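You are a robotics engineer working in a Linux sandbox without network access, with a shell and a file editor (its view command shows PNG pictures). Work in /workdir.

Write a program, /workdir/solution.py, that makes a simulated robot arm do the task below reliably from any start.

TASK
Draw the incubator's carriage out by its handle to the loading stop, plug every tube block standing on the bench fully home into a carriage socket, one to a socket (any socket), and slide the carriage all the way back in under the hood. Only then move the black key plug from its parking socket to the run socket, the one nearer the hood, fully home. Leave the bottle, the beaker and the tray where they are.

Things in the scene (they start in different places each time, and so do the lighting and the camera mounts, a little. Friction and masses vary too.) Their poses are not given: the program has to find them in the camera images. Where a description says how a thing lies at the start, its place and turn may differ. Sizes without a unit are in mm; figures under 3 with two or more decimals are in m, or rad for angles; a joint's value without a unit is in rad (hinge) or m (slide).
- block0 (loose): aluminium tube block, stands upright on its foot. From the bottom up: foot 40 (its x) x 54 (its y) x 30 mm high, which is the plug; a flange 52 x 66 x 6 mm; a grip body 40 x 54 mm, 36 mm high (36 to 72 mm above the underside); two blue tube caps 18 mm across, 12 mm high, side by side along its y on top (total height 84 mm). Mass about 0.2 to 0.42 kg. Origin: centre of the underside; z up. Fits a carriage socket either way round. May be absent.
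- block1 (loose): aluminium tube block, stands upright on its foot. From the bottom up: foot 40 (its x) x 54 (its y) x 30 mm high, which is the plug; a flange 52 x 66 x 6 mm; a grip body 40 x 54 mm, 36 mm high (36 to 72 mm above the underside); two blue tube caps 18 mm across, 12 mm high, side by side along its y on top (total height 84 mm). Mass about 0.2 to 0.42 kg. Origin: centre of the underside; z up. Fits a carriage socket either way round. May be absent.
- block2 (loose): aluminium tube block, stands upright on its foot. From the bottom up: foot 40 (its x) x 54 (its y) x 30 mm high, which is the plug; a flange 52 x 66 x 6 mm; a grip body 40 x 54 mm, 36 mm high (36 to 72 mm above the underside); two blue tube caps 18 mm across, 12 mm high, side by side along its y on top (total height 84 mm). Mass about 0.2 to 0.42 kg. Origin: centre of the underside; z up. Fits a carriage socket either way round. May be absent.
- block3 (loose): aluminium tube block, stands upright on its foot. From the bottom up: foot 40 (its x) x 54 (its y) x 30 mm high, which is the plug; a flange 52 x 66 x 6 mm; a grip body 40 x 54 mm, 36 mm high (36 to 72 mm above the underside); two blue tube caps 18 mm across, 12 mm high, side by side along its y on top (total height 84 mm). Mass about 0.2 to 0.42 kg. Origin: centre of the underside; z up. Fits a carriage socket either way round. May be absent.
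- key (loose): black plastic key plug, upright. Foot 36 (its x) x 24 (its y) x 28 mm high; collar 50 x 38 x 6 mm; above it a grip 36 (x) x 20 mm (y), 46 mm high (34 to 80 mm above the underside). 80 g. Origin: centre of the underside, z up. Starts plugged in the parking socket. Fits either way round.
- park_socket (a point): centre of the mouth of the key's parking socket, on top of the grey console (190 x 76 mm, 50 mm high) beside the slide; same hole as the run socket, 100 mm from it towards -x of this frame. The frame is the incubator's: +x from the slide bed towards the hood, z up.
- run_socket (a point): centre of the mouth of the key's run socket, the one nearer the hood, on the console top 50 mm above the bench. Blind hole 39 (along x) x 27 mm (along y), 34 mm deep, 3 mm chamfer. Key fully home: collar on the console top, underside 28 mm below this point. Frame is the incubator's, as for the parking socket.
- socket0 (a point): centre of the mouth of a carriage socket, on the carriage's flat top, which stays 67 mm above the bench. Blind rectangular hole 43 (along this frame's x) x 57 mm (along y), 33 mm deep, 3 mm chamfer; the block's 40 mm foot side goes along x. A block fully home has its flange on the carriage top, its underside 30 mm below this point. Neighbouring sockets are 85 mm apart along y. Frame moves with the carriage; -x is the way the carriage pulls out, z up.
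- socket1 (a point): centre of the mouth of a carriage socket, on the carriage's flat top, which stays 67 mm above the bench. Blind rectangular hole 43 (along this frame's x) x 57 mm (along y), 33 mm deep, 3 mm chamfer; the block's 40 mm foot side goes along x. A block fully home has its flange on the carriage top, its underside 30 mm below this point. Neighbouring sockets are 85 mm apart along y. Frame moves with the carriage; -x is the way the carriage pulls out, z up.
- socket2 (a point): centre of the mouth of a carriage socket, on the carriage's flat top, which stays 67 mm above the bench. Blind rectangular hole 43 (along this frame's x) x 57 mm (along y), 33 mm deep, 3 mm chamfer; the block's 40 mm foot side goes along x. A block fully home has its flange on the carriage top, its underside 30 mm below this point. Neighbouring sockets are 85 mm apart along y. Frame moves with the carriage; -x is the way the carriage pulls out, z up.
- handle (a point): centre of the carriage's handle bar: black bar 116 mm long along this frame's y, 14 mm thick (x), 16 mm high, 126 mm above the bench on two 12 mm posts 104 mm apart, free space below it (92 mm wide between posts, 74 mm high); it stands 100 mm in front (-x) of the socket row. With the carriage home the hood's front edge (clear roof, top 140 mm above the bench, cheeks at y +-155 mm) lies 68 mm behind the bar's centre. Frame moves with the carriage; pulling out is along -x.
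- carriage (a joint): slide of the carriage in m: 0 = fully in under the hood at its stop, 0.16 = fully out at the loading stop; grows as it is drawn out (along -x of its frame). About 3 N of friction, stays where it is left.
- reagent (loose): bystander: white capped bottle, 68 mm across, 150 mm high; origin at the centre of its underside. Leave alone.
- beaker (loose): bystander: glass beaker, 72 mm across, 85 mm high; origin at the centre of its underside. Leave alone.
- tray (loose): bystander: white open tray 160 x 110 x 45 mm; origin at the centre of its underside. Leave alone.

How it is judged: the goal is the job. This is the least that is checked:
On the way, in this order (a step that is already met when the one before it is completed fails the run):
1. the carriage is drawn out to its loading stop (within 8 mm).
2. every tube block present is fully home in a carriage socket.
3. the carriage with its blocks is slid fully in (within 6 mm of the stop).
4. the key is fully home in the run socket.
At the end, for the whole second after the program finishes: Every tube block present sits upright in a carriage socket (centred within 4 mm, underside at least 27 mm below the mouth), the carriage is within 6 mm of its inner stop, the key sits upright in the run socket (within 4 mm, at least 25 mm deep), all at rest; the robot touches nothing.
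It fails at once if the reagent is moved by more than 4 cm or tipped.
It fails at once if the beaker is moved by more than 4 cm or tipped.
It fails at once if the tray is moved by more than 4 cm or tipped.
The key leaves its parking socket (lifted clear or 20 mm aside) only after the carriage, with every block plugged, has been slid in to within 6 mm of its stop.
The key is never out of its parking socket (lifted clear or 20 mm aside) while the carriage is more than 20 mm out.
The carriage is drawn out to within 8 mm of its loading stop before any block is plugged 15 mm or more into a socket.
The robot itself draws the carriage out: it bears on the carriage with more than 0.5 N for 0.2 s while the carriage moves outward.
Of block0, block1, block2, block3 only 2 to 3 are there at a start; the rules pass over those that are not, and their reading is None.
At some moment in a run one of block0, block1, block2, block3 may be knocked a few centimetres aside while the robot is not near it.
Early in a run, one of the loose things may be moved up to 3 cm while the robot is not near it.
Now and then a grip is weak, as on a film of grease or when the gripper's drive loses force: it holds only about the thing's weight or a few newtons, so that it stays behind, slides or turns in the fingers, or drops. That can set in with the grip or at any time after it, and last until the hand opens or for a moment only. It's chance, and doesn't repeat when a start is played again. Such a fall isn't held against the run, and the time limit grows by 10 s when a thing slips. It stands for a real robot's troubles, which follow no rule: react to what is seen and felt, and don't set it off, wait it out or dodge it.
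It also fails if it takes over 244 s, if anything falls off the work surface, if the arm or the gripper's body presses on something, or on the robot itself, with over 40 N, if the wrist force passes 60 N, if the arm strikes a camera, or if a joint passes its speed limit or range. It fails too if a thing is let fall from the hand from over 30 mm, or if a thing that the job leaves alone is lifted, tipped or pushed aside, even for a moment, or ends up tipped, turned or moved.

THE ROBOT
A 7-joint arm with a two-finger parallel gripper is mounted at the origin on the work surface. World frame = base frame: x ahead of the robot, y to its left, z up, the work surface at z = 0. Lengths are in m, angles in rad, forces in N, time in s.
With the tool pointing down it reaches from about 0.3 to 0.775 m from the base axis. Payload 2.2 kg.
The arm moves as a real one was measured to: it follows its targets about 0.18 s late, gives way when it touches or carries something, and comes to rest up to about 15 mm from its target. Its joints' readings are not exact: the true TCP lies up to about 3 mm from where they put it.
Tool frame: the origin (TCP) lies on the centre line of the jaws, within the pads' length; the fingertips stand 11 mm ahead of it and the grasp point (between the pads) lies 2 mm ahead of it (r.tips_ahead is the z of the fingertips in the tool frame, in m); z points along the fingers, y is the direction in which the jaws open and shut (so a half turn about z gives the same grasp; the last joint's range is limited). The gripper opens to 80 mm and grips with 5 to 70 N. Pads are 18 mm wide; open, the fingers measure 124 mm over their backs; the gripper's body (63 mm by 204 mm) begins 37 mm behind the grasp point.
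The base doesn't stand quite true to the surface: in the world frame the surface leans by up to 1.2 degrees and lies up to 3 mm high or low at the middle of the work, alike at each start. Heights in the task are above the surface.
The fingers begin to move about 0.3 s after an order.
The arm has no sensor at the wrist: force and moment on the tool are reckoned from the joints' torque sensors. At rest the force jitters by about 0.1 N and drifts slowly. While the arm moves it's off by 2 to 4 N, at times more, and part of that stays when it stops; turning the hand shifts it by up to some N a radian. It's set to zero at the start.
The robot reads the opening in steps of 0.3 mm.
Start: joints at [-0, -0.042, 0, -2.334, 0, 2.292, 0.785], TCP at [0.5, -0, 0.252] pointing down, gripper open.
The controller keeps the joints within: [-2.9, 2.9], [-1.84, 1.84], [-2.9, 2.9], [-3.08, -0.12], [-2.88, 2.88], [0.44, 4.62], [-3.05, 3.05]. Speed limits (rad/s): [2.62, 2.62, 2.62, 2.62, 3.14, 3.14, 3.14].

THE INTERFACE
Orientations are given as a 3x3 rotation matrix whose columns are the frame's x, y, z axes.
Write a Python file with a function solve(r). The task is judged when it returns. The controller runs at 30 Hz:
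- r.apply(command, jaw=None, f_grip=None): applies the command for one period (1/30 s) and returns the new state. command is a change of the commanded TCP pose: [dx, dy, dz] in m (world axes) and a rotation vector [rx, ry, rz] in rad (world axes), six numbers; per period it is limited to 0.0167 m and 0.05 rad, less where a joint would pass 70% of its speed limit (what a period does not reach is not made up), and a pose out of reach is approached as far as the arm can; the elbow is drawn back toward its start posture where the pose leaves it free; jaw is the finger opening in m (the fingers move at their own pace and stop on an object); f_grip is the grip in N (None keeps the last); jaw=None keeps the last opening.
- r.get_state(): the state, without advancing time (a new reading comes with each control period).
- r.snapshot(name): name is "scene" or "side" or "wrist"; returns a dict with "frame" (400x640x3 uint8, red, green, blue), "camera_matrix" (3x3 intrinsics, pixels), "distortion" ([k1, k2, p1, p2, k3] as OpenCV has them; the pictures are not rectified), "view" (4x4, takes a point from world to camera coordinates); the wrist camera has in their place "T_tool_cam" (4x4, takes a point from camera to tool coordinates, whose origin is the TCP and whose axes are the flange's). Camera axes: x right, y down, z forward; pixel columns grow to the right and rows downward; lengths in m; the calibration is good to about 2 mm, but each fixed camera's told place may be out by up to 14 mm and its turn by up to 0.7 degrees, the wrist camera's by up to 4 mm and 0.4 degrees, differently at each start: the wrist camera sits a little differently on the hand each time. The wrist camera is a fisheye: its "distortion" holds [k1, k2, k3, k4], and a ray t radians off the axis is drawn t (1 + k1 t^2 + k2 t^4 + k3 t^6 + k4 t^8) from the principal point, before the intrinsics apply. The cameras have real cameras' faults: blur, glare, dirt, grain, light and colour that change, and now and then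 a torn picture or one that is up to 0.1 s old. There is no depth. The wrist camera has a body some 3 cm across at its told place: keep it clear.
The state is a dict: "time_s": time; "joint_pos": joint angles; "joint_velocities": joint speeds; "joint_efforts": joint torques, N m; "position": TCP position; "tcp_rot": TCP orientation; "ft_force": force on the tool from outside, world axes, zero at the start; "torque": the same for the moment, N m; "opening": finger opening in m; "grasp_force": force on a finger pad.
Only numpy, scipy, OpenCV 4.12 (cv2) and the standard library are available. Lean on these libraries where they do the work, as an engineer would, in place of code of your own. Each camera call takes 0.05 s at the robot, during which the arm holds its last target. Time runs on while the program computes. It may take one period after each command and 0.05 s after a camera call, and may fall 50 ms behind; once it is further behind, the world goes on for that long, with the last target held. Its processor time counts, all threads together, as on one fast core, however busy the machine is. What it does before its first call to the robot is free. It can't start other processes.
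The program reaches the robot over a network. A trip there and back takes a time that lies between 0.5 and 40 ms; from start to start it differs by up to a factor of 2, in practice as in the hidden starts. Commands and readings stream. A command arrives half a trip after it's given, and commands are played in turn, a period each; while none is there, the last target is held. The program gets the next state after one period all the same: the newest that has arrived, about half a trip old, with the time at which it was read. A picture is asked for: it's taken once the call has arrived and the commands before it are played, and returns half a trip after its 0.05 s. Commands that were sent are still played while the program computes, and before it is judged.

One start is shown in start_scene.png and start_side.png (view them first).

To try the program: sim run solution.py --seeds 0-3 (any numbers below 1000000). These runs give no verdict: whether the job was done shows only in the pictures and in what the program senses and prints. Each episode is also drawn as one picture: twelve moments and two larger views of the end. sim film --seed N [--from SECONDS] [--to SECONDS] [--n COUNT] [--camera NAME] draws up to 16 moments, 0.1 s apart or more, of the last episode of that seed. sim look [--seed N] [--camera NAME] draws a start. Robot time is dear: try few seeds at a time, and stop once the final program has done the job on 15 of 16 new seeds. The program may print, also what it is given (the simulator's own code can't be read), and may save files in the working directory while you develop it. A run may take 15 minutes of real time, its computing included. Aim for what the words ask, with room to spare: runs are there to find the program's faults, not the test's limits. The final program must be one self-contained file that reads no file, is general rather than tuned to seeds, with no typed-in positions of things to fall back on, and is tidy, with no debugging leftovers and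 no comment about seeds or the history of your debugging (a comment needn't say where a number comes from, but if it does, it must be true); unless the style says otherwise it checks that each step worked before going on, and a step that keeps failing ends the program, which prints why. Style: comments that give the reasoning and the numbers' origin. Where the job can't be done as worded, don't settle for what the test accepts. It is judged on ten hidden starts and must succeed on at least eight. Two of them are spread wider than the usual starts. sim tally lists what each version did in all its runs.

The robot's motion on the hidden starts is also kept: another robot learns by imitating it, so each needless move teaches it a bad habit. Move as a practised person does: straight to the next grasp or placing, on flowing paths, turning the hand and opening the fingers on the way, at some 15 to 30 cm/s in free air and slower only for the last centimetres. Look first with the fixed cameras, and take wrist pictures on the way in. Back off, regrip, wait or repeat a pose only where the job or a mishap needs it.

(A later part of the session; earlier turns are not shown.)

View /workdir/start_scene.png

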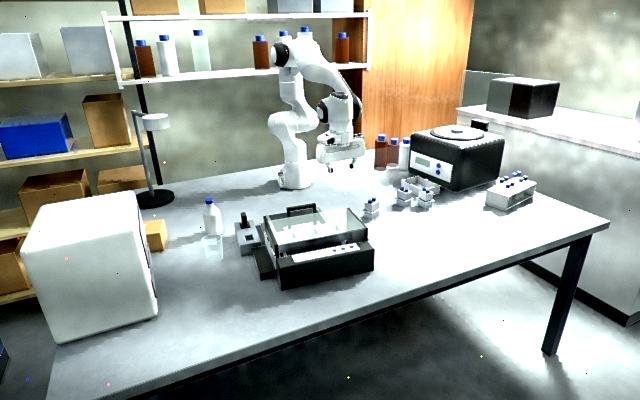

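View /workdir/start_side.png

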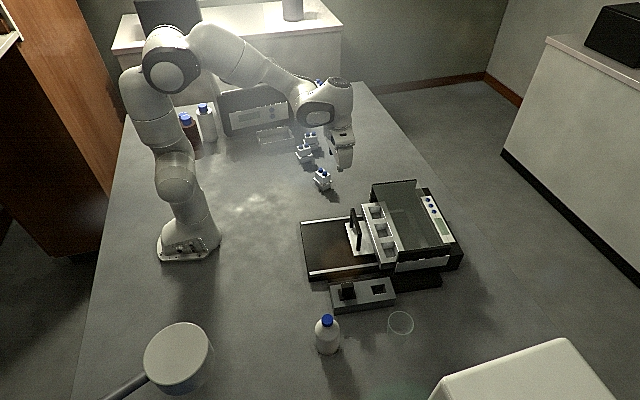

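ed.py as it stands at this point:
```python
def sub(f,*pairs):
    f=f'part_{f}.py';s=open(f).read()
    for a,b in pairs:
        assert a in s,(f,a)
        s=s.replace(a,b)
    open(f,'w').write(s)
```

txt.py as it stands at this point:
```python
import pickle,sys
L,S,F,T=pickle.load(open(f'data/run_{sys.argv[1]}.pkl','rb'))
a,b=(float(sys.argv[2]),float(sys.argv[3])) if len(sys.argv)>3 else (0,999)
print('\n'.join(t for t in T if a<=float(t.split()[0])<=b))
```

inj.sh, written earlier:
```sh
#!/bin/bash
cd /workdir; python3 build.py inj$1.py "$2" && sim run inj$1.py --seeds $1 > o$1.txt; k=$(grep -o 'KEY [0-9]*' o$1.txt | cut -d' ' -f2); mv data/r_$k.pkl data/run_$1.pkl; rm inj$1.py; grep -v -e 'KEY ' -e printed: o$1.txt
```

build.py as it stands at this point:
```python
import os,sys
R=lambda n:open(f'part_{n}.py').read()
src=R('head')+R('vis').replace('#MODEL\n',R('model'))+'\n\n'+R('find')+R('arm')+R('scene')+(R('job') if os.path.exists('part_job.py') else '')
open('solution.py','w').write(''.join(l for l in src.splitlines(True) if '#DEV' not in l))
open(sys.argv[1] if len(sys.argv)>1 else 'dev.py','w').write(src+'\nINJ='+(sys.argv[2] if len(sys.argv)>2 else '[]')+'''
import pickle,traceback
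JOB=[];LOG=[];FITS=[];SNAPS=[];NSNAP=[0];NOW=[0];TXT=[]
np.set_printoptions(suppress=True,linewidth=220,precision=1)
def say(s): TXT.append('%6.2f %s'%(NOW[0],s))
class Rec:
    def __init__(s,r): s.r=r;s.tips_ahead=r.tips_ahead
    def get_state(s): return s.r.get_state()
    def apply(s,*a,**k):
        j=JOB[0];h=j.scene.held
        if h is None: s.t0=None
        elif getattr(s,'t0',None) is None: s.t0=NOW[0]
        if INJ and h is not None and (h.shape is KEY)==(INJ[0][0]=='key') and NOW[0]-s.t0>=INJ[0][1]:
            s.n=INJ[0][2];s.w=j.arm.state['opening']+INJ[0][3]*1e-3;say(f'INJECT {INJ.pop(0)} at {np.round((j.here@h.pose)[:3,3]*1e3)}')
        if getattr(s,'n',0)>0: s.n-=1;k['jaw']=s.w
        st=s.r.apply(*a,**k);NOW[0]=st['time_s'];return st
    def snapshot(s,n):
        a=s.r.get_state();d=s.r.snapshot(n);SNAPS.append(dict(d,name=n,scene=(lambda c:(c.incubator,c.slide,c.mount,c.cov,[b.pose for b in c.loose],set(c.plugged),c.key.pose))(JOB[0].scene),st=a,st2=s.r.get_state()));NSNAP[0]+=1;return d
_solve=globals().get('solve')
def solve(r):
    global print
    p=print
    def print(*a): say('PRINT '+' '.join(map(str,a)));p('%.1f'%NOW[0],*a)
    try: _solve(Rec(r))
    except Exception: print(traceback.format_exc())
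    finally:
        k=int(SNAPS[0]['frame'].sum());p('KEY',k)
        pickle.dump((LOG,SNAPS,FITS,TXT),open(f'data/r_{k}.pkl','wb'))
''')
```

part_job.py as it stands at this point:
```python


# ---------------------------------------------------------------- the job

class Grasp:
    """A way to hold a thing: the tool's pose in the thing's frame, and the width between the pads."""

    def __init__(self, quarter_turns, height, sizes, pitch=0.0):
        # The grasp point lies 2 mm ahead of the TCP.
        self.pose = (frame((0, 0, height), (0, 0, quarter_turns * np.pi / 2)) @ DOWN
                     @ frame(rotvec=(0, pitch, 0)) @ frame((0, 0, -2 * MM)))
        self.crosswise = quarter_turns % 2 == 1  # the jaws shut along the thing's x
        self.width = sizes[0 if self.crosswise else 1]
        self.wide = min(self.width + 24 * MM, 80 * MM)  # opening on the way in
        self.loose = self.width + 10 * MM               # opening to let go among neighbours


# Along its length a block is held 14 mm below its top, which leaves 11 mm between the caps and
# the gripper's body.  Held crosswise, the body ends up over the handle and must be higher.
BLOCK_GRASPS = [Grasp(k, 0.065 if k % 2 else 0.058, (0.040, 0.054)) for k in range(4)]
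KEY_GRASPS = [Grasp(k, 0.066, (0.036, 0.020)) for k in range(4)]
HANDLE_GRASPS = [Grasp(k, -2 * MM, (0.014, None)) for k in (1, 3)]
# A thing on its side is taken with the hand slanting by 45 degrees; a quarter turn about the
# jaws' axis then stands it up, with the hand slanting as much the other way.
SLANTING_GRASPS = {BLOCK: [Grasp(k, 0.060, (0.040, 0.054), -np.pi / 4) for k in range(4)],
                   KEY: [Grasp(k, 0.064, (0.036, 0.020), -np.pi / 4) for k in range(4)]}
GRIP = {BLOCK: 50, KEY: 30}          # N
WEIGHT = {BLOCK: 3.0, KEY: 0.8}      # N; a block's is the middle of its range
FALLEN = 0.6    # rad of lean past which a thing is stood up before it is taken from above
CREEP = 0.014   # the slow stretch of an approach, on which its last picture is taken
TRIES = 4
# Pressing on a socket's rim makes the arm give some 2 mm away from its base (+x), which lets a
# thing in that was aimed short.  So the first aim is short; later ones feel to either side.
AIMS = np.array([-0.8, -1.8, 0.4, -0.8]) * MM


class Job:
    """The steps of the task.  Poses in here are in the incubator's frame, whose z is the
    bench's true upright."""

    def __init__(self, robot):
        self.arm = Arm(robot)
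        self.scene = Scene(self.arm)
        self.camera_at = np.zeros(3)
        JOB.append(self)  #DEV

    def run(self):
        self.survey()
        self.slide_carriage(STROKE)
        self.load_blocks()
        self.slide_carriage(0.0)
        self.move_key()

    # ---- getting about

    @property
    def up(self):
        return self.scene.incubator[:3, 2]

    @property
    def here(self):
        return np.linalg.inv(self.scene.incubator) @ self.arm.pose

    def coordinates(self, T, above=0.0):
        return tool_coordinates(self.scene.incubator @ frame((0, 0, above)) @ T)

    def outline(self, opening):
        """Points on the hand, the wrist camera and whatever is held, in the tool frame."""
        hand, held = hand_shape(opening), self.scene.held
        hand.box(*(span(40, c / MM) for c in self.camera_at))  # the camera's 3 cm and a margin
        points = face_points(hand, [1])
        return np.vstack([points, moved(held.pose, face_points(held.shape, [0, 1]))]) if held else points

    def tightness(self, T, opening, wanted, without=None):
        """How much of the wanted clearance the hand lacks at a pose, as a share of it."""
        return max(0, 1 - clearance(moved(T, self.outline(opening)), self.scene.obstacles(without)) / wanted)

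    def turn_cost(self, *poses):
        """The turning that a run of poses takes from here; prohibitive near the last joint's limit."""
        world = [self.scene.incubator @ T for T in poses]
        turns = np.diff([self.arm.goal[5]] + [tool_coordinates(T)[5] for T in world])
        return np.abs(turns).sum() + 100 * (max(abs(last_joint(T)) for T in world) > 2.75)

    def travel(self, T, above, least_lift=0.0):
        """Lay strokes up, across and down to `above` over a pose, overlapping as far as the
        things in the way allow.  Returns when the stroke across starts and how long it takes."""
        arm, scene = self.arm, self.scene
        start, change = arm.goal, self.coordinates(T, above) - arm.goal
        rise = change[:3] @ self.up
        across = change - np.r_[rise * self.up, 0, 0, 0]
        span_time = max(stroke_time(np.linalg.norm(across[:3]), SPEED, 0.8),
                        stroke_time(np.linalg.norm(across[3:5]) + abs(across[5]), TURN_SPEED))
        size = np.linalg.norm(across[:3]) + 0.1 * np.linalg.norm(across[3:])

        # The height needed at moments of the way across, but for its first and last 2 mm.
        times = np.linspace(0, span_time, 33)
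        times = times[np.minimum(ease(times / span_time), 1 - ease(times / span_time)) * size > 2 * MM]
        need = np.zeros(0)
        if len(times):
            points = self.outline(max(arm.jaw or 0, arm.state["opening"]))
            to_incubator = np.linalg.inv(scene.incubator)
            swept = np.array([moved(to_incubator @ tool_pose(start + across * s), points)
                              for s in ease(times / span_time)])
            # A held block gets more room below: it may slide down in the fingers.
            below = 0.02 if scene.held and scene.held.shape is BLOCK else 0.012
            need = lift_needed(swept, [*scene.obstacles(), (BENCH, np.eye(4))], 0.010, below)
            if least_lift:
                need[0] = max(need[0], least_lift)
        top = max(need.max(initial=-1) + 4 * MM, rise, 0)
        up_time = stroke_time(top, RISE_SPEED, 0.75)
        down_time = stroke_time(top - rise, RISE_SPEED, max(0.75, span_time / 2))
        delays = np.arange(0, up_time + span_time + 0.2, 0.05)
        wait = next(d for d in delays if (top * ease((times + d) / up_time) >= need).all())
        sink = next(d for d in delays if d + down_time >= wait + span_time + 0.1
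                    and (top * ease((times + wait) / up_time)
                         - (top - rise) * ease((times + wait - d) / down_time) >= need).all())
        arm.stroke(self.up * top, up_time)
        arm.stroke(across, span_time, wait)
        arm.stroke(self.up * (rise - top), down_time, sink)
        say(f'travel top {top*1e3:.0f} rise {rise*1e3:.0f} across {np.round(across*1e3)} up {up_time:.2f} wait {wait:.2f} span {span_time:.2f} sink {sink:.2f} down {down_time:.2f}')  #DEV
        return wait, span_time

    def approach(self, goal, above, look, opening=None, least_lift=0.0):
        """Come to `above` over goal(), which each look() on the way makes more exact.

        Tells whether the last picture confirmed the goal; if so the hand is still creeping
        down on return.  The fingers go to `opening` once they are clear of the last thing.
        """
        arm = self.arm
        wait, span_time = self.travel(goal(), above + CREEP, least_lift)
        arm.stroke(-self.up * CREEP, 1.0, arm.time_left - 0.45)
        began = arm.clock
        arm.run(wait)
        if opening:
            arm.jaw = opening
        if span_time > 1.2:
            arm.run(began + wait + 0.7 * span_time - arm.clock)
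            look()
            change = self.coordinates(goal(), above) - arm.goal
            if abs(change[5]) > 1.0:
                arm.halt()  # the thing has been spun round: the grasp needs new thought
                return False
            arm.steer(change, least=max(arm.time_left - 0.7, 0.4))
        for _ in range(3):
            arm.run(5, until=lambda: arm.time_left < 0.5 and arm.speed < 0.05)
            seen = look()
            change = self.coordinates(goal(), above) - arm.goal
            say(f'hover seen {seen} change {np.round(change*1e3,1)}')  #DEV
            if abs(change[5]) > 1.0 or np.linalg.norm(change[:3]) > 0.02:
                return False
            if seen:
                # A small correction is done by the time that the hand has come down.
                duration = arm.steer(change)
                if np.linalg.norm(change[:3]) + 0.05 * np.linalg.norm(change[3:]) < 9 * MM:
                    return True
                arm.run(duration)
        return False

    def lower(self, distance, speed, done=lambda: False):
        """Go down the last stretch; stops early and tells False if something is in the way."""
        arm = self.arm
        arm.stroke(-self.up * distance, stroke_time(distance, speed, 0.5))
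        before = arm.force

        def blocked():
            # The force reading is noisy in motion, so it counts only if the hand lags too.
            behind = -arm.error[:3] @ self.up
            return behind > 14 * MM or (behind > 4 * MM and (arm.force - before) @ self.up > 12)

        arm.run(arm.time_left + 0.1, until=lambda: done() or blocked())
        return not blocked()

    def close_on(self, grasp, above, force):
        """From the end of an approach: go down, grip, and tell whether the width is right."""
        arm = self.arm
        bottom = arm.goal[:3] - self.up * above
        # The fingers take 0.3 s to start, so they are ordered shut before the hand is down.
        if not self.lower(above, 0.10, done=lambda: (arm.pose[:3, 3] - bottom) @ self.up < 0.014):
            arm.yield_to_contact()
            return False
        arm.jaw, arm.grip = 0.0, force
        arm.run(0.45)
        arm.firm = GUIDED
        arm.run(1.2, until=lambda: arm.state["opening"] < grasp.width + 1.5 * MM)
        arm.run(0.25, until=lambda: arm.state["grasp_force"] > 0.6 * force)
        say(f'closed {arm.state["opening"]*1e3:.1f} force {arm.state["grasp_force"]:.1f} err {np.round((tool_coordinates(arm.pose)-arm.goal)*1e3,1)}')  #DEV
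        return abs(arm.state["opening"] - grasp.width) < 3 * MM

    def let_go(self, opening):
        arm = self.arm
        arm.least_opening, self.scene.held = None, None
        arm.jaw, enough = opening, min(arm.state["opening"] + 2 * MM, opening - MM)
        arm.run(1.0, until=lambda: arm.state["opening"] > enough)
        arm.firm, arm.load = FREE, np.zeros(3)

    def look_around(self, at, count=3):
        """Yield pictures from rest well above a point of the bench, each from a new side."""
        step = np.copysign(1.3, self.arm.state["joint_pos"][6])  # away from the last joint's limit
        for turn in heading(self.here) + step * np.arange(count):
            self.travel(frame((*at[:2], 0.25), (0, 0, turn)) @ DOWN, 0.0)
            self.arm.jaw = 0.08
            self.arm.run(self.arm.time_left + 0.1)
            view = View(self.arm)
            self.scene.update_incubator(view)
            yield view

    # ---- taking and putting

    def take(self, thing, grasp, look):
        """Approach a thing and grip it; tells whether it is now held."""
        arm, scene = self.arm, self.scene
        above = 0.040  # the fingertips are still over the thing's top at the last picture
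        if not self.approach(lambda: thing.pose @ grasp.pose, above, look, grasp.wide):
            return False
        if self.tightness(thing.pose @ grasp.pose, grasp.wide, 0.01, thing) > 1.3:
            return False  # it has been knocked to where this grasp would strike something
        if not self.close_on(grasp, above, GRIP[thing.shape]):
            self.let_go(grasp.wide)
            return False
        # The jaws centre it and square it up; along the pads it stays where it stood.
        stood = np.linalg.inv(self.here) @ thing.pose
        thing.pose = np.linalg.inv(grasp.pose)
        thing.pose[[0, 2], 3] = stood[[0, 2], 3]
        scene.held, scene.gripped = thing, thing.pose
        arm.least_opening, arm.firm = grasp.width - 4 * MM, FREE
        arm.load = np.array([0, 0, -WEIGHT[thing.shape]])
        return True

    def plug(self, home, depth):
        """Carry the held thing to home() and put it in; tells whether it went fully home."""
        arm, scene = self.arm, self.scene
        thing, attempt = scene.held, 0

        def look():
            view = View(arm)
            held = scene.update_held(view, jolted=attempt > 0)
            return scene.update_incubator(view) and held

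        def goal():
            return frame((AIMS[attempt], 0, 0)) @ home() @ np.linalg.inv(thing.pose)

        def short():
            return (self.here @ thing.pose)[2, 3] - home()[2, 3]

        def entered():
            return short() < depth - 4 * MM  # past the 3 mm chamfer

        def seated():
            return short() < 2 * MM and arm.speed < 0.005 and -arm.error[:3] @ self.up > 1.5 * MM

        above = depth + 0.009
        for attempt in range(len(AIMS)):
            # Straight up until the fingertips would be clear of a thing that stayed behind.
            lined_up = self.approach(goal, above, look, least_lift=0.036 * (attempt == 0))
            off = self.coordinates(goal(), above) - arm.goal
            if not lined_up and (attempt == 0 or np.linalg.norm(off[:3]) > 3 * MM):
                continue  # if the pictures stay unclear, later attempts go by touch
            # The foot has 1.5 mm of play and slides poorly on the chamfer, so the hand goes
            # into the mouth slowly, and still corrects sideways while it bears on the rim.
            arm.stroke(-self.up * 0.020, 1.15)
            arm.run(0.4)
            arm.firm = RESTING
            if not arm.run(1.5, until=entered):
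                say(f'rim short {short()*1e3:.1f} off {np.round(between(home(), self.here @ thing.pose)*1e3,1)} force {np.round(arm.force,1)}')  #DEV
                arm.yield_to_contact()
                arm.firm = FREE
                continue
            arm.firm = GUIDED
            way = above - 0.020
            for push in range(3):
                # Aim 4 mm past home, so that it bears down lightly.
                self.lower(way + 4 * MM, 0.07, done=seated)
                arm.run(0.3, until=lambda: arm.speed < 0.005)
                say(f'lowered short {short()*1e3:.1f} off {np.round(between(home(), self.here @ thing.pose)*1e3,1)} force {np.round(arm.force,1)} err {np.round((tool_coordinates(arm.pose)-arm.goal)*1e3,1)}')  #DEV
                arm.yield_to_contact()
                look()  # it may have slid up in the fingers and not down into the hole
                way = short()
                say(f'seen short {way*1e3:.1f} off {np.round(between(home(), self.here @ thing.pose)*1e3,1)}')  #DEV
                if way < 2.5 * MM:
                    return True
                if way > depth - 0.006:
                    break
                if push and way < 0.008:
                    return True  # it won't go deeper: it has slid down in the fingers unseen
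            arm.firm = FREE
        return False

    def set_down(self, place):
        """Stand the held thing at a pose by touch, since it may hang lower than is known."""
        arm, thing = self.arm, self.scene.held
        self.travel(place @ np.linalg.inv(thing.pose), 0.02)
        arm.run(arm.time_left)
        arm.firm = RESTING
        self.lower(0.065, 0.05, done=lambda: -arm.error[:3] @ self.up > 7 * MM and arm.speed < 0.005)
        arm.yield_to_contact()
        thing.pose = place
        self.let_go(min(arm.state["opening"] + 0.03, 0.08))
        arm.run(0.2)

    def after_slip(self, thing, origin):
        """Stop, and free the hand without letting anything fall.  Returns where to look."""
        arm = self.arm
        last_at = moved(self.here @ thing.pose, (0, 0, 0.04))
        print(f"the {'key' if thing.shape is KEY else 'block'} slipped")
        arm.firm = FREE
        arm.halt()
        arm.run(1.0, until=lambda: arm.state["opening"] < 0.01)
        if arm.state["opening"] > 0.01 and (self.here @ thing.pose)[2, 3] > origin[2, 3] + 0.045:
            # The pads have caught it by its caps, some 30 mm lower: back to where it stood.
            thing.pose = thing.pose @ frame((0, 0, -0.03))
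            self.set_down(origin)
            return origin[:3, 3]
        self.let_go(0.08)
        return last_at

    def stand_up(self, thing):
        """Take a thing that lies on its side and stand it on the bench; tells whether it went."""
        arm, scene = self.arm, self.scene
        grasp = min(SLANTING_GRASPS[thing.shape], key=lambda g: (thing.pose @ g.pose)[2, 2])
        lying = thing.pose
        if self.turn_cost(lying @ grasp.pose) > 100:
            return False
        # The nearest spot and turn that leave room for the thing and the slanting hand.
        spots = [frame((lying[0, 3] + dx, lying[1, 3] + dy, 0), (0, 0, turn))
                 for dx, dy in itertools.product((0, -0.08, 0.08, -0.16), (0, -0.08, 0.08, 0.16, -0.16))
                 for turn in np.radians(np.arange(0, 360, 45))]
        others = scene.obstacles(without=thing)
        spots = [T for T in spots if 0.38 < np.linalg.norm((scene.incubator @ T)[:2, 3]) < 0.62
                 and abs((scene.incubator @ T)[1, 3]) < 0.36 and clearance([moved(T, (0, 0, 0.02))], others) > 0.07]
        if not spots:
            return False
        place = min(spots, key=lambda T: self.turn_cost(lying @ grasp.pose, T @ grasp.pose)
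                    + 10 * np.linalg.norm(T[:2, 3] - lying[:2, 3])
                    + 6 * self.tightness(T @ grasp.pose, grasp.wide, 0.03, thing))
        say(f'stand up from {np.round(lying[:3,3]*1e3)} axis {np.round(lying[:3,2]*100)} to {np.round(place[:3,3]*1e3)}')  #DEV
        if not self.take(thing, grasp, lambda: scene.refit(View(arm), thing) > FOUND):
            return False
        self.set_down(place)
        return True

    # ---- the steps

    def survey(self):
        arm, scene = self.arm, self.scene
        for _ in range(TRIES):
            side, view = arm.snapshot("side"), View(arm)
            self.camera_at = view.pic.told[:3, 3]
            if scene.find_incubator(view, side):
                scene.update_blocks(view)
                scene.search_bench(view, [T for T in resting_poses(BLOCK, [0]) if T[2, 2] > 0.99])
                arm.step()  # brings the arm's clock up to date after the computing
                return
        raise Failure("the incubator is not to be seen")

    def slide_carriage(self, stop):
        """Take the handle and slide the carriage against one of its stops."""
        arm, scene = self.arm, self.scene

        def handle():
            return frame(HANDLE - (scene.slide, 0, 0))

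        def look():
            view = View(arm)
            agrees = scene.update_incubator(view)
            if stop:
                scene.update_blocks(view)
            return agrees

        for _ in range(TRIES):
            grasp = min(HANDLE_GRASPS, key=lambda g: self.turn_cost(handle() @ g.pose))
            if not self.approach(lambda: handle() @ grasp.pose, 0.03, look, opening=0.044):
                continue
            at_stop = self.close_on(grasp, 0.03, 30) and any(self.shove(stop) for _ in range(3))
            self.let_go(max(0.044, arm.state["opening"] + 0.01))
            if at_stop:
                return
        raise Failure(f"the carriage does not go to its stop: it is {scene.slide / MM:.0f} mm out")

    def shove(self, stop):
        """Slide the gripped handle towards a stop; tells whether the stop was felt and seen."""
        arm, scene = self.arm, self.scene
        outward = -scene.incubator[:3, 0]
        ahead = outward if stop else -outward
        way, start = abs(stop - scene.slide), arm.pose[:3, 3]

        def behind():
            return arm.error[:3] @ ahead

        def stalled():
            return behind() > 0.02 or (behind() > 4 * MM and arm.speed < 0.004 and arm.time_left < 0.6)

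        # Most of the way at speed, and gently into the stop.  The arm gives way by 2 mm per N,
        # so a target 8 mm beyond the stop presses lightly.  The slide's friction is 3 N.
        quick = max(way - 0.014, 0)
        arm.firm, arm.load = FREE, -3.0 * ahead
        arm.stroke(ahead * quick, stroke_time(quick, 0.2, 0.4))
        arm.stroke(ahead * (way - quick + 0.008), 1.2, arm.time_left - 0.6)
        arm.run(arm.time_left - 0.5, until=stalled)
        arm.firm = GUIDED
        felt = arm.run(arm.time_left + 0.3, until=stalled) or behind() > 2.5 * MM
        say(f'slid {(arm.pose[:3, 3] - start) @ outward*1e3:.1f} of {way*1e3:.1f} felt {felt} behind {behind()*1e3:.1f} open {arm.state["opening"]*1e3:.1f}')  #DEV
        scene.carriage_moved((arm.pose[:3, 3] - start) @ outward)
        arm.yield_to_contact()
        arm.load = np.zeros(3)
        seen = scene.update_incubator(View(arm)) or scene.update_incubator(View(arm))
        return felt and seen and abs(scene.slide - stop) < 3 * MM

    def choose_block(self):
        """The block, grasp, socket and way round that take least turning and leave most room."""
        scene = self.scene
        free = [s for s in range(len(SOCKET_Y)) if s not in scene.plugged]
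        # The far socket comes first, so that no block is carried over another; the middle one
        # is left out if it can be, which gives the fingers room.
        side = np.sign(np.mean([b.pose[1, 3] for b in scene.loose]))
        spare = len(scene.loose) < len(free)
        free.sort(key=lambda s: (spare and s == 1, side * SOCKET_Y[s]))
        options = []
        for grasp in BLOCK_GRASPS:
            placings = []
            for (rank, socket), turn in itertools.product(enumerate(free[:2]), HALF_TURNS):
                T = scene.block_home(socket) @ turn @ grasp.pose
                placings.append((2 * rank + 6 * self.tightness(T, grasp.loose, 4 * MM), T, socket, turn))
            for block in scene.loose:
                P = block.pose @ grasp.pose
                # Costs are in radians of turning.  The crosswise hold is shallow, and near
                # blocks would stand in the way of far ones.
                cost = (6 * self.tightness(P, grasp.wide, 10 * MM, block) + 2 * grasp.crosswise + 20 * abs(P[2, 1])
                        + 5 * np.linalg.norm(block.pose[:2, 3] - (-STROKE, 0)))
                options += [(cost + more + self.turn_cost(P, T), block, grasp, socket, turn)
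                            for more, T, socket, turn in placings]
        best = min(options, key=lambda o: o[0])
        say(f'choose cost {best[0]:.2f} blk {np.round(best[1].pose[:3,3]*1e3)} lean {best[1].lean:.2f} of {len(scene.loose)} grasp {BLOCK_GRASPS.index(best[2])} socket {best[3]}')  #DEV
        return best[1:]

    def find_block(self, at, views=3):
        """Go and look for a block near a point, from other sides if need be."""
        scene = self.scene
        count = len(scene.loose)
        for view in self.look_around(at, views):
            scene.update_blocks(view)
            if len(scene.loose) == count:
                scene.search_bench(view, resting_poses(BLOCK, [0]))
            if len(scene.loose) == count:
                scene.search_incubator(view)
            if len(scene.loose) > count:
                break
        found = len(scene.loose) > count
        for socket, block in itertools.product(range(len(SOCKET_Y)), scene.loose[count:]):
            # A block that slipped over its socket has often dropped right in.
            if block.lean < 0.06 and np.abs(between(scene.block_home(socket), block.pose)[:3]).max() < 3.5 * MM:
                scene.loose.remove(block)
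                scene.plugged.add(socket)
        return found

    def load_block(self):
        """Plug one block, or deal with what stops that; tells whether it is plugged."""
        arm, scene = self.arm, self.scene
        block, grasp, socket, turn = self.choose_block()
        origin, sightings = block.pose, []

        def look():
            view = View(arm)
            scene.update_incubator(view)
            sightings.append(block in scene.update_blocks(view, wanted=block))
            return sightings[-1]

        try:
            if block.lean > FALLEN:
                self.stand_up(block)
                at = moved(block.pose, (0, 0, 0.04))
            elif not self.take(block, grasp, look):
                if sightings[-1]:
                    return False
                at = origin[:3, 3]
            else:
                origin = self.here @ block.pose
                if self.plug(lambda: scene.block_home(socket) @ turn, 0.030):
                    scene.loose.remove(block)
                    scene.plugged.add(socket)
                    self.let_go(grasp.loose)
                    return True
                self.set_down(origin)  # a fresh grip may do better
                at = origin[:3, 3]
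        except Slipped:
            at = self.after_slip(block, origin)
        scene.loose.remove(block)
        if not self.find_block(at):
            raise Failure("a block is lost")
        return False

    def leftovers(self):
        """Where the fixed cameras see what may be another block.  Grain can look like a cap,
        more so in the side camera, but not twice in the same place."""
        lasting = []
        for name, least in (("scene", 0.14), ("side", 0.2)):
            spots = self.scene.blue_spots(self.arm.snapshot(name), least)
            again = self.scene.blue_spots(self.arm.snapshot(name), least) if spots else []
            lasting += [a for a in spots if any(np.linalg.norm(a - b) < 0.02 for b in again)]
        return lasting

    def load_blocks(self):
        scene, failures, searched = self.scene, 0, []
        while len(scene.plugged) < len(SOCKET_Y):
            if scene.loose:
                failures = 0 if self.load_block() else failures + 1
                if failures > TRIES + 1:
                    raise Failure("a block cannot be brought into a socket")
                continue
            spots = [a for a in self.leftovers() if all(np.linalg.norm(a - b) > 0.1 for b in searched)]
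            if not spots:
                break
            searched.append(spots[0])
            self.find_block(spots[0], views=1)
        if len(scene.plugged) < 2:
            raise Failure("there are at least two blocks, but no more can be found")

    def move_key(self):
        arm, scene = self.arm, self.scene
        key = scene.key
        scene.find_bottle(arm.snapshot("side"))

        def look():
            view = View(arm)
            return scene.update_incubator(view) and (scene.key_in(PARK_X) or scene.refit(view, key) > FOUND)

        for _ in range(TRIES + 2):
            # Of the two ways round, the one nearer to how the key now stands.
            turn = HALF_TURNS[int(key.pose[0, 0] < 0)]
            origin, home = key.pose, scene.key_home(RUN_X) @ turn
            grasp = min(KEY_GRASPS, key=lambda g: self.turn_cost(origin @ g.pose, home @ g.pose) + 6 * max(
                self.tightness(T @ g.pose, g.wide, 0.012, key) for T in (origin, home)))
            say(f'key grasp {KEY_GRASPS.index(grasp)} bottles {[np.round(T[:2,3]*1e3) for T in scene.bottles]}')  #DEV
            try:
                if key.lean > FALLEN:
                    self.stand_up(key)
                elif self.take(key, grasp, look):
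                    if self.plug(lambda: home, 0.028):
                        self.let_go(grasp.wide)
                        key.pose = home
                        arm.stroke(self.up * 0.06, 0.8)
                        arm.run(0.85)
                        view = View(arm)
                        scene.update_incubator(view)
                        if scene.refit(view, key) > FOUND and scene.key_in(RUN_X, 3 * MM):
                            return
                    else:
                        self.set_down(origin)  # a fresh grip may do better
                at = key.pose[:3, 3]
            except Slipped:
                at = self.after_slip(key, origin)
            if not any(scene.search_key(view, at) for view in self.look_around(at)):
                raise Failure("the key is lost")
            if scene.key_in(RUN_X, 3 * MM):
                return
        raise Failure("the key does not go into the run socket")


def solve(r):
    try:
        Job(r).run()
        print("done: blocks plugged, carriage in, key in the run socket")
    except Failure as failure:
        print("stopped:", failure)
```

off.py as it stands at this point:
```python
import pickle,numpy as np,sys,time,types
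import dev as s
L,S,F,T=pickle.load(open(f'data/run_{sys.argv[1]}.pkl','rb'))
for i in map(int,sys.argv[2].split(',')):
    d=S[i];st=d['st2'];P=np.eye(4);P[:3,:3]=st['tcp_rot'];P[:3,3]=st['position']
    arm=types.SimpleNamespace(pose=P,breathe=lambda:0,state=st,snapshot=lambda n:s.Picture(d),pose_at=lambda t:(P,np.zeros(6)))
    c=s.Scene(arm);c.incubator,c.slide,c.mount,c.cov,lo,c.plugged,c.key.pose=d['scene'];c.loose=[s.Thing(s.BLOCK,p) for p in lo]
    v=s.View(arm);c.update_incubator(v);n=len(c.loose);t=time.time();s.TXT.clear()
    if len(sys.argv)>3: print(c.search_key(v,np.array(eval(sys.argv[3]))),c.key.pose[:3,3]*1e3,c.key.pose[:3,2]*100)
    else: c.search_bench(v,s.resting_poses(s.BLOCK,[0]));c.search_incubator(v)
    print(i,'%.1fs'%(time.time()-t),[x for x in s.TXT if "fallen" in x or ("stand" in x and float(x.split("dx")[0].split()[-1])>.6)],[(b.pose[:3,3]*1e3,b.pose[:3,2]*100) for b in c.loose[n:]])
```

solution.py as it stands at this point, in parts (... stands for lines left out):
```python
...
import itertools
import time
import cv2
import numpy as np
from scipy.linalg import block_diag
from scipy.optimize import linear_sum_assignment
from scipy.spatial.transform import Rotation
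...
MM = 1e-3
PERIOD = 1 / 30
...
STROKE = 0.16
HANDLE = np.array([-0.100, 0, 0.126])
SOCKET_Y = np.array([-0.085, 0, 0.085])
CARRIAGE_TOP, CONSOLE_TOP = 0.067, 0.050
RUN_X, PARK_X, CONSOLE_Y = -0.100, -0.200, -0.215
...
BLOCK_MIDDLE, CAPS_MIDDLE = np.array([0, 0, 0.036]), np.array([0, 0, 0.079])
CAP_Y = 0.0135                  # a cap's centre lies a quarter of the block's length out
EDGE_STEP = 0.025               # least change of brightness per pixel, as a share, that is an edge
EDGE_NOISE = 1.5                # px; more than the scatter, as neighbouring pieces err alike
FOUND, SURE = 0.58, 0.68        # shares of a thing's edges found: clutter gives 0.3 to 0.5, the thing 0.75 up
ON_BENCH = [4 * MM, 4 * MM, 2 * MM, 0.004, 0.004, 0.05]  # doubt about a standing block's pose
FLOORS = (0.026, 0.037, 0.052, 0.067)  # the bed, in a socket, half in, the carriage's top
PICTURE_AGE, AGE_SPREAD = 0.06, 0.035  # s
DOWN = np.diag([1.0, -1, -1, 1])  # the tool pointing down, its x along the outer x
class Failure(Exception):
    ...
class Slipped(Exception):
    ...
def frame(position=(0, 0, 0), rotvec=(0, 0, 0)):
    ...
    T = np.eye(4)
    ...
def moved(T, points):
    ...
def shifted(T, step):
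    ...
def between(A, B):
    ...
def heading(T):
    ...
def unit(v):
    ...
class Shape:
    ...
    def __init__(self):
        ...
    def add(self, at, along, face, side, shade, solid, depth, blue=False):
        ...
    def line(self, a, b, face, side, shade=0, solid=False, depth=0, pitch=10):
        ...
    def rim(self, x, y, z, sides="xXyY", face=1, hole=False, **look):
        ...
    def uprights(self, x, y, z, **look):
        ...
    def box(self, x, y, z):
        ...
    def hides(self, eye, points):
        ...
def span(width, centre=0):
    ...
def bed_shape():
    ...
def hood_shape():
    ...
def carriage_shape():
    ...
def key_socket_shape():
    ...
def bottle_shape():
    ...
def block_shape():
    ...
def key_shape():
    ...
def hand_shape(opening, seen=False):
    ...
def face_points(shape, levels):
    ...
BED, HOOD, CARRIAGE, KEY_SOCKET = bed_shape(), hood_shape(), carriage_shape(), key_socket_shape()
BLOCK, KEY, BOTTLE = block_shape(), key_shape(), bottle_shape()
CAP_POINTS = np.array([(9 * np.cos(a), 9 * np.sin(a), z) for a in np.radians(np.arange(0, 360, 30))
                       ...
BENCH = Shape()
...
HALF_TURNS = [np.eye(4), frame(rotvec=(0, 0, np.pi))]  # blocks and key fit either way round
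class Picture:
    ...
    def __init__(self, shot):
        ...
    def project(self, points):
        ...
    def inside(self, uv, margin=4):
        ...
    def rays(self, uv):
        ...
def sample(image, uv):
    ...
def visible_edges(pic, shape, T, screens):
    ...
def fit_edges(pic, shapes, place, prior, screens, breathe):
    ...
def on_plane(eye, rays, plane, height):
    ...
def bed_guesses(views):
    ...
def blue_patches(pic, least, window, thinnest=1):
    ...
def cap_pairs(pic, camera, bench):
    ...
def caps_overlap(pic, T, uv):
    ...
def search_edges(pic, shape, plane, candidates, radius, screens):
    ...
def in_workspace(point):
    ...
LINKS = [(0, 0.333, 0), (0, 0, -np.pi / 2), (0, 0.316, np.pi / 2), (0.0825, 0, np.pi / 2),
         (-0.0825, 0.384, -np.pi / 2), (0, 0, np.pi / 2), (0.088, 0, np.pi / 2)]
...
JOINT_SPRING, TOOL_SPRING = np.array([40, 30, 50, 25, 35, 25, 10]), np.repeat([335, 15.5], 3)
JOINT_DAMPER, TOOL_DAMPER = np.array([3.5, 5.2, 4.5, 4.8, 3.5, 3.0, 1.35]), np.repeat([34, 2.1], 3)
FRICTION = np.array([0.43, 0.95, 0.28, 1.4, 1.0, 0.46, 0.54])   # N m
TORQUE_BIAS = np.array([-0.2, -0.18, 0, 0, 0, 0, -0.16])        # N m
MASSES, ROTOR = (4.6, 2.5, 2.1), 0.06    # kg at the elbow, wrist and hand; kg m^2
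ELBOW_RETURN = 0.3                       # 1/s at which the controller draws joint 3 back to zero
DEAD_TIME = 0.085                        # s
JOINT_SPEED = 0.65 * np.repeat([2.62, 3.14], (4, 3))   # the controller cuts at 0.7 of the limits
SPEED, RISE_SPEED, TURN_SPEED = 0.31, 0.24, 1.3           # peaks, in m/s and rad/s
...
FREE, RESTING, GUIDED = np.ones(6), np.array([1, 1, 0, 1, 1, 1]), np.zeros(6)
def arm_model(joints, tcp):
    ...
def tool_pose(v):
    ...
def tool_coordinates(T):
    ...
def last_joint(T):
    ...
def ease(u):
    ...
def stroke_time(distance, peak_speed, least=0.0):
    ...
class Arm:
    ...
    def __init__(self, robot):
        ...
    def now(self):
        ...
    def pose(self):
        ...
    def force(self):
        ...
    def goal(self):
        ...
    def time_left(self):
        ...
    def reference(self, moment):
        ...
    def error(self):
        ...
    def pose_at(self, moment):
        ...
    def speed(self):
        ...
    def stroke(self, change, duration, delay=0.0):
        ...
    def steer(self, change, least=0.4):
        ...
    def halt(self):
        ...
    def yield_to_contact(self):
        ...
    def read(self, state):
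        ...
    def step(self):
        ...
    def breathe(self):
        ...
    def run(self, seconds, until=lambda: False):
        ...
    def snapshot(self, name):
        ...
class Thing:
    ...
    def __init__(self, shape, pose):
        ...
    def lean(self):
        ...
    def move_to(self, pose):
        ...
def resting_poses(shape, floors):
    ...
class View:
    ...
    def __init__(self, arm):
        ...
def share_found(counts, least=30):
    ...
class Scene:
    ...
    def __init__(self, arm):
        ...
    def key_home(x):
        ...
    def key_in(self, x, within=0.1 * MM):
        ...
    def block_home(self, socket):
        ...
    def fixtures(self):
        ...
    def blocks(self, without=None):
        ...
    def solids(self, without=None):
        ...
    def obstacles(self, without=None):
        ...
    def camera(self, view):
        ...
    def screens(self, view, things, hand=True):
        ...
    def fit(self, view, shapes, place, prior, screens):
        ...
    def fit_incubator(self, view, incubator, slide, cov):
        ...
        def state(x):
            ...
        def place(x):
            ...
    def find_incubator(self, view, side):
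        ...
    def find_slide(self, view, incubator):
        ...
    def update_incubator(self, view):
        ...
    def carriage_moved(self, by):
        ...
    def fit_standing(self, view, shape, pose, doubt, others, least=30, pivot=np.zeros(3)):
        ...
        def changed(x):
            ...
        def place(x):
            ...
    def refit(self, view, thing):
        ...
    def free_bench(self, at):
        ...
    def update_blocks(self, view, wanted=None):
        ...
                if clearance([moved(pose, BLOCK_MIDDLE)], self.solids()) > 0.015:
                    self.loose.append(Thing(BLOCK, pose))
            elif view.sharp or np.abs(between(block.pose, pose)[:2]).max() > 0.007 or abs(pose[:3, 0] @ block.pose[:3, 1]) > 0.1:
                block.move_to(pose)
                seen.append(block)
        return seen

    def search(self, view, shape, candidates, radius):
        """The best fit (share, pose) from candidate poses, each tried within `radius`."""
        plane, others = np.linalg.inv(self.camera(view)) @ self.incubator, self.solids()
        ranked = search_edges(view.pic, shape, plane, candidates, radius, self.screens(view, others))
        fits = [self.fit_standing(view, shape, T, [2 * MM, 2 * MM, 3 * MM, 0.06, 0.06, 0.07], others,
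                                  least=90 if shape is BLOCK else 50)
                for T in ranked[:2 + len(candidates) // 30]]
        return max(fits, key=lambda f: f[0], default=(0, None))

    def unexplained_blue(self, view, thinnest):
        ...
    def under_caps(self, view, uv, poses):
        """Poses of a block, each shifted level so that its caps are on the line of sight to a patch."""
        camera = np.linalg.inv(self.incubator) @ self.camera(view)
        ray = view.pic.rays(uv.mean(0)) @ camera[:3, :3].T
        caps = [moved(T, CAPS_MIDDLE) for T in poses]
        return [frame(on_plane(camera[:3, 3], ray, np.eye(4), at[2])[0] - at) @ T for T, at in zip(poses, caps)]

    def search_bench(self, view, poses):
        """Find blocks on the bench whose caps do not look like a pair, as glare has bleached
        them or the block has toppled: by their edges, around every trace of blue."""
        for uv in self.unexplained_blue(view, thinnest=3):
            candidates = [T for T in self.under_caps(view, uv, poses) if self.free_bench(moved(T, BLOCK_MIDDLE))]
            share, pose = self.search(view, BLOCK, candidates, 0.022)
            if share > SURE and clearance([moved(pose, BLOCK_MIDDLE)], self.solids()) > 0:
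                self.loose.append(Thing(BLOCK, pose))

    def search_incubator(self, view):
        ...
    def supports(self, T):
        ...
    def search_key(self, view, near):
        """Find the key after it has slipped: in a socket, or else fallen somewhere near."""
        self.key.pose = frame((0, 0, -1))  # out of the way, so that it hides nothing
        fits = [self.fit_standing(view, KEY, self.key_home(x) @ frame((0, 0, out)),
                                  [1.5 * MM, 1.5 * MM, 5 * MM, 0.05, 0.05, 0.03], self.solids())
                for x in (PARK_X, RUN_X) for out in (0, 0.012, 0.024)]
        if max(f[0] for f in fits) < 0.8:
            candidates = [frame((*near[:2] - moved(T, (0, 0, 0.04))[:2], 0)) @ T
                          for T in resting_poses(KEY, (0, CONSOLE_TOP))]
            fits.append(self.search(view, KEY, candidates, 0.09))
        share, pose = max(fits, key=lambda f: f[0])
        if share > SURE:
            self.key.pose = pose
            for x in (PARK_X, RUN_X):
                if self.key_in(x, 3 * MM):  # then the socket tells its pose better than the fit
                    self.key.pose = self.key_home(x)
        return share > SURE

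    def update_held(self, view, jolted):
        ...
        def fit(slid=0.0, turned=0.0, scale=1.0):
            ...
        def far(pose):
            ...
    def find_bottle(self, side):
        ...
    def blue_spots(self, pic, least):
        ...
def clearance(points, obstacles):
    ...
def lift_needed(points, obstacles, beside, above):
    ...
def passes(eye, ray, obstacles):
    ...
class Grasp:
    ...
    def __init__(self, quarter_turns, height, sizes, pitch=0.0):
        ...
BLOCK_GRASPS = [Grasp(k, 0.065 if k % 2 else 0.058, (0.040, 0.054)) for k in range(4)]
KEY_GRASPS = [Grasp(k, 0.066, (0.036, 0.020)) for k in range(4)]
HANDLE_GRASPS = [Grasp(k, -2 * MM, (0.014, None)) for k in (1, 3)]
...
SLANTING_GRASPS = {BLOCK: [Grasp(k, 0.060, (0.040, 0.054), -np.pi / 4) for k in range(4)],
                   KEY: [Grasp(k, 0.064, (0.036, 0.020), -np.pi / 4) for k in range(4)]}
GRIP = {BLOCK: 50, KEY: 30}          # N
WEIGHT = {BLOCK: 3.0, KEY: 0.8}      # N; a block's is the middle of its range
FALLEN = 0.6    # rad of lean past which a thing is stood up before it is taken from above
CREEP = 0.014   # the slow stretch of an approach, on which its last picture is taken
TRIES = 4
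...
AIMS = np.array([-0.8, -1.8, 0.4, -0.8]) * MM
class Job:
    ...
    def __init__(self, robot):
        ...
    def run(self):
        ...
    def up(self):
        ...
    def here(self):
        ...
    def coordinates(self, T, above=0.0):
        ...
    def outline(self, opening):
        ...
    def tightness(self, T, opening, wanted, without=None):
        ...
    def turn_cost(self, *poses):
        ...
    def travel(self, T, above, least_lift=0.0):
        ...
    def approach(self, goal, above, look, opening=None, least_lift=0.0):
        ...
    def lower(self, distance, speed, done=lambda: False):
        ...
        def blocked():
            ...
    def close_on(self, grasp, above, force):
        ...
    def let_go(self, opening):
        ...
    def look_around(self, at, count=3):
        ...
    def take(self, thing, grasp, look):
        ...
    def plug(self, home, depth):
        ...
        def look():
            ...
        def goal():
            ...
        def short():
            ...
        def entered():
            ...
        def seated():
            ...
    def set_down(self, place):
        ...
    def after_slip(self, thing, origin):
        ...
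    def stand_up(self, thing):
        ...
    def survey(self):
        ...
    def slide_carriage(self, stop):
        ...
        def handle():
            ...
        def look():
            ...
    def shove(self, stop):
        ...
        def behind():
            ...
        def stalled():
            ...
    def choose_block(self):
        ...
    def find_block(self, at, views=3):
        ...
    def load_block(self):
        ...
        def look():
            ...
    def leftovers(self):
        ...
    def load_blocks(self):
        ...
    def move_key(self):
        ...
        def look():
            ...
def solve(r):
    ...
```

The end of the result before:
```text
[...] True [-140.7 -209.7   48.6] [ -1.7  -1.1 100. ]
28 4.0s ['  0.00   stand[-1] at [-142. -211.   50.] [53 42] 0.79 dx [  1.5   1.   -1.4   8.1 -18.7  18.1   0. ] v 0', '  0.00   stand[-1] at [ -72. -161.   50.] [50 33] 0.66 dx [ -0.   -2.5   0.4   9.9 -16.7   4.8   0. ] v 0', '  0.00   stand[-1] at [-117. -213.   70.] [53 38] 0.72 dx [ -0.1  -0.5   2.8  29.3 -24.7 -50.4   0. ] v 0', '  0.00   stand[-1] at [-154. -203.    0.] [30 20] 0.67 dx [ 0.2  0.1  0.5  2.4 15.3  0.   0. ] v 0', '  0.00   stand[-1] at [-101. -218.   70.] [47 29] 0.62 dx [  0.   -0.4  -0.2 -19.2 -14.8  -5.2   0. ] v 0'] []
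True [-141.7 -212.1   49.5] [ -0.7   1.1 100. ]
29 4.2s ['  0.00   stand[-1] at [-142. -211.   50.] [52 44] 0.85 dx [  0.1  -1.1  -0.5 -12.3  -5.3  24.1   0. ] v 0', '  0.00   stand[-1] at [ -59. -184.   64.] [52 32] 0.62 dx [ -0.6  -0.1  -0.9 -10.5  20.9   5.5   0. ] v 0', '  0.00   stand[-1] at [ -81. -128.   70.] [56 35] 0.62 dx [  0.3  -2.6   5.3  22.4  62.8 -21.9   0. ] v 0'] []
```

```bash
cd /workdir; export OPENBLAS_NUM_THREADS=1; python3 - <<'P'
from ed import sub
sub('scene',("    def search(self, view, shape, candidates, radius):","    def search(self, view, shape, candidates, radius, least):"),
("0.07], others,\n                                  least=90 if shape is BLOCK else 50)\n","0.07], others, least)\n"),
("def search_bench(self, view, poses):","def search_bench(self, view, toppled=False):"),
('''around every trace of blue."""
''','''around every trace of blue."""
        poses = [T for T in resting_poses(BLOCK, [0]) if toppled or T[2, 2] > 0.99]
        least = 50 if toppled else 90  # on its side it shows half as many edges
'''),("BLOCK, candidates, 0.022)","BLOCK, candidates, 0.022, least)"),("KEY, candidates, 0.09)","KEY, candidates, 0.09, least=50)"))
s=open('part_job.py').read()
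a=s.index("    def find_block");b=s.index("    def load_block(")
s=s[:a]+'''    def find_block(self, at):
        """Go and look for a lost block near a point, from other sides if need be."""
        scene = self.scene
        count = len(scene.loose)
        for view in self.look_around(at):
            scene.update_blocks(view)
            if len(scene.loose) == count:
                scene.search_bench(view, toppled=True)
            if len(scene.loose) == count:
                scene.search_incubator(view)
            if len(scene.loose) > count:
                break
        else:
            raise Failure("a block is lost")
        for socket, block in itertools.product(range(len(SOCKET_Y)), scene.loose[count:]):
            # A block that slipped over its socket may have dropped right in.
            off = between(scene.block_home(socket), block.pose)
            if block.lean < 0.06 and np.abs(off[:3]).max() < 3.5 * MM:
                scene.loose.remove(block)
                scene.plugged.add(socket)

'''+s[b:]
open('part_job.py','w').write(s)
sub('job',("scene.search_bench(view, [T for T in resting_poses(BLOCK, [0]) if T[2, 2] > 0.99])","scene.search_bench(view)"),
('''        if not self.find_block(at):
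            raise Failure("a block is lost")
''','''        self.find_block(at)
'''),
("            self.find_block(spots[0], views=1)\n","            view = next(self.look_around(spots[0]))\n            scene.update_blocks(view)\n            scene.search_bench(view)\n"),
("look_around(self, at, count=3)","look_around(self, at)"),("np.arange(count)","np.arange(3)"))
P
sed -i 's/s.resting_poses(s.BLOCK,\[0\])/True/' off.py
./inj.sh 22 "[('key',0.5,20,6)]" & sleep 2; ./inj.sh 21 "[('block',0.6,12,8)]"; wait; for s in 22 21; do python3 txt.py $s 9 100| grep -v -e '  inc' -e held -e '  stand' -e travel| cut -c1-190 | head -60; done
```

```text
seed 22: ran (49.48 s, 2.99 s of it while the program computed)
  peaks (forces smoothed over 0.04 s; joint_speed as a share of its limit): {'wrist_N': 11.2, 'joint_speed': 0.39}
    39.6 the key slipped
    47.1 stopped: the key is lost
seed 22 drawn, picture: /workdir/pics/film_54_22.png
1 run
seed 21: ran (132.39 s, 1.08 s of it while the program computed)
  peaks (forces smoothed over 0.04 s; joint_speed as a share of its limit): {'wrist_N': 18.77, 'joint_speed': 0.65}
    10.8 the block slipped
    130.9 stopped: a block cannot be brought into a socket
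seed 21 drawn, picture: /workdir/pics/film_55_21.png
1 run
  9.68 hover seen True change [  2.    4.8  -0.9   0.1  -0.6 -26.5]
 10.82 closed 53.8 force 49.8 err [ 0.3  0.1  0.5 -0.4 -1.3 -3.4]
 14.85 hover seen True change [-1.3 -1.9 -2.4 -1.9  1.6  0.4]
 16.75 rim short 30.5 off [ 0.5 -0.1 30.5  1.  -3.4  6.1] force [-0.1 -0.1  1.6]
 17.88 hover seen True change [-1.   0.3  0.4 -0.6 -0.5 -1.1]
 19.28 lowered short 0.7 off [-0.7  0.2  0.7 -0.8  0.2  1.1] force [-1.7  0.1 -3.7] err [ 1.1  0.5  4.7 -0.9  0.2  1.1]
 19.28 seen short -0.8 off [-2.4 -0.9 -0.8 -4.8  8.8 -2.1]
 19.72 choose cost 3.73 blk [-240.  392.    0.] lean 0.00 of 1 grasp 2 socket 2
 23.38 hover seen True change [  0.1   1.5   1.    1.3  -0.7 -12.7]
 24.51 closed 53.8 force 50.1 err [ 0.4 -0.   0.5  2.   1.6 -7.1]
 27.07 hover seen True change [ 1.1  0.   0.9  1.6 -6.4  0.6]
 28.40 lowered short 0.4 off [-0.3 -0.1  0.4  7.5 -1.  -5.1] force [-1.1 -0.8 -1.3] err [ 0.4 -0.4  4.4  7.6 -0.6 -5. ]
 28.40 seen short -0.8 off [-2.1 -0.4 -0.8  6.5 10.8 -4.4]
 31.68 hover seen True change [ 0.  -0.9 -0.4 -1.8  3.7  1.5]
 32.72 closed 14.0 force 30.0 err [-0.7  1.6  0.2 -0.2  0.7  1.4]
 34.42 slid -159.7 of 158.6 felt True behind 4.4 open 14.0
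 34.85 key grasp 3 bottles [array([-379., -364.])]
 36.88 hover seen True change [-0.9  0.  -1.2  1.9  0.3 -1.9]
 38.02 closed 35.8 force 30.0 err [-0.  -0.2 -0.1  1.   0.6  0.1]
 38.52 INJECT ('key', 0.5, 20, 6) at [-198. -215.   53.]
 39.64 PRINT the key slipped
 47.09 PRINT stopped: the key is lost
  9.26 closed 53.8 force 49.9 err [ 0.2  0.2 -0.2  0.2  0.   0.4]
  9.89 INJECT ('block', 0.6, 12, 8) at [-313.  290.   66.]
 10.79 PRINT the block slipped
 12.66 choose cost 3.17 blk [-213.  412.    1.] lean 0.00 of 3 grasp 0 socket 0
 14.98 hover seen True change [ 2.6  5.7  1.1  0.5  0.5 28.2]
 16.15 closed 53.8 force 50.0 err [ 0.3  0.1  0.2 -2.1 -1.   1.2]
 20.45 hover seen True change [-1.8  0.6 -0.4  6.6  2.1  0.9]
 21.92 lowered short -0.8 off [ 0.9  0.1 -0.8  9.6 -5.   1.2] force [-1.1 -1.  -1. ] err [ 1.3 -0.6  3.2  9.  -6.1  1.3]
 21.92 seen short -0.9 off [ 0.1 -0.8 -0.9  6.2  0.3  4.1]
 22.35 choose cost 5.91 blk [-351.  155.   28.] lean 1.39 of 2 grasp 3 socket 1
 22.35 stand up from [-351.  155.   28.] axis [-91. -37.  18.] to [-351.  235.    0.]
 27.53 hover seen True change [ -0.7  -0.9  -2.8  -9.3 -10.3 -42.7]
 28.73 closed 39.9 force 49.7 err [ 0.2 -0.3 -1.2 -2.4  3.   9. ]
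 34.63 choose cost 4.63 blk [-352.  231.   -1.] lean 0.00 of 2 grasp 0 socket 1
 37.35 hover seen True change [ 40.3 -11.8  -0.8   0.1  -0.2  18.9]
 37.35 choose cost 2.92 blk [-311.  224.   -2.] lean 0.00 of 2 grasp 0 socket 1
 38.78 hover seen True change [ -1.   -0.8  -1.2  -0.5  -0.1 -23.2]
 39.92 closed 54.1 force 32.1 err [ -0.6  -1.3  -0.9 -43.3  -9.8  63.4]
 42.71 hover seen True change [ -1.9   2.1  -3.9  -0.6 -10.1   2.2]
 44.61 rim short 35.1 off [  21.6   -9.7   35.1  -27.3 -127.6   26.6] force [ 1.4  0.8 -2.5]
 46.34 hover seen True change [-0.8  0.2 -0.4  5.3 23.4  3.3]
 48.24 rim short 33.7 off [  20.1   -3.9   33.7  -21.5 -124.7    0.1] force [ 0.8 -0.4 -2.9]
 49.98 hover seen True change [ 0.1 -0.1  0.3 -0.1  0.4 -0.4]
 51.88 rim short 35.0 off [  22.7   -3.7   35.   -19.6 -119.7    0.9] force [ 1.3  0.5 -0.8]
 53.61 hover seen True change [  0.8  -0.1   0.3  -3.3 -19.   -2.6]
 55.51 rim short 36.4 off [  22.5   -4.1   36.4  -18.2 -120.4   -1.9] force [ 1.3  0.6 -1.4]
 61.51 choose cost 2.80 blk [-307.  214.   -1.] lean 0.00 of 2 grasp 0 socket 1
 62.83 hover seen True change [-1.2  4.7 -1.2 -0.6  0.1 -6.5]
 64.00 closed 53.8 force 49.7 err [  1.3  -8.8  -0.4 -42.3  -8.6  51.6]
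 66.70 hover seen True change [-0.9  0.8 -2.4  1.8  1.7  5.6]
 68.60 rim short 32.2 off [  19.6   -6.9   32.2  -21.5 -104.5   19.6] force [ 2.2 -0.5 -2.1]
 70.10 hover seen True change [-0.5  0.3  0.2  0.7 -2.3 -0.6]
 72.00 rim short 30.6 off [  16.9   -3.5   30.6  -17.1 -102.3   -0.7] force [ 0.1  0.7 -2.4]
 73.53 hover seen True change [ 0.5 -0.1  0.7 -2.1 -5.7 -1.6]
 75.43 rim short 31.5 off [  20.3   -3.6   31.5  -17.4 -103.2    0.1] force [ 1.2  0.2 -1.8]
 76.97 hover seen True change [-0.4  0.1 -0.4  1.2  3.6  0.2]
 78.87 rim short 31.6 off [  19.4   -3.2   31.6  -16.6 -104.5   -1.2] force [ 1.8  0.  -2.7]
 84.70 choose cost 2.69 blk [-304.  213.   -1.] lean 0.00 of 2 grasp 0 socket 1
 86.04 hover seen True change [-1.2  4.6  0.2 -0.7 -0.8 -1.9]
 87.21 closed 53.8 force 49.5 err [  1.2  -8.9  -0.5 -44.6  -9.1  50.5]
 89.74 hover seen True change [-1.4  1.4 -0.9  1.   3.8  6.6]
 91.64 rim short 32.2 off [ 15.7  -6.7  32.2 -17.  -83.5  27.9] force [ 2.   0.3 -0.8]
 93.17 hover seen True change [ 0.   0.1  0.5 -0.  -1.   0.1]
 95.07 rim short 30.4 off [  6.9  -1.8  30.4  -5.7 -31.9   0. ] force [ 1.  -0.5 -1.9]
 96.70 hover seen False change [-0.  -0.2  0.1 -0.1 -0.1  0.2]
 96.83 hover seen True change [ 0.3  0.1  0.3  0.1 -3.2 -0.3]
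 98.73 rim short 28.0 off [  7.8  -1.3  28.   -5.7 -33.6  -0.6] force [ 1.4  0.6 -0. ]
```

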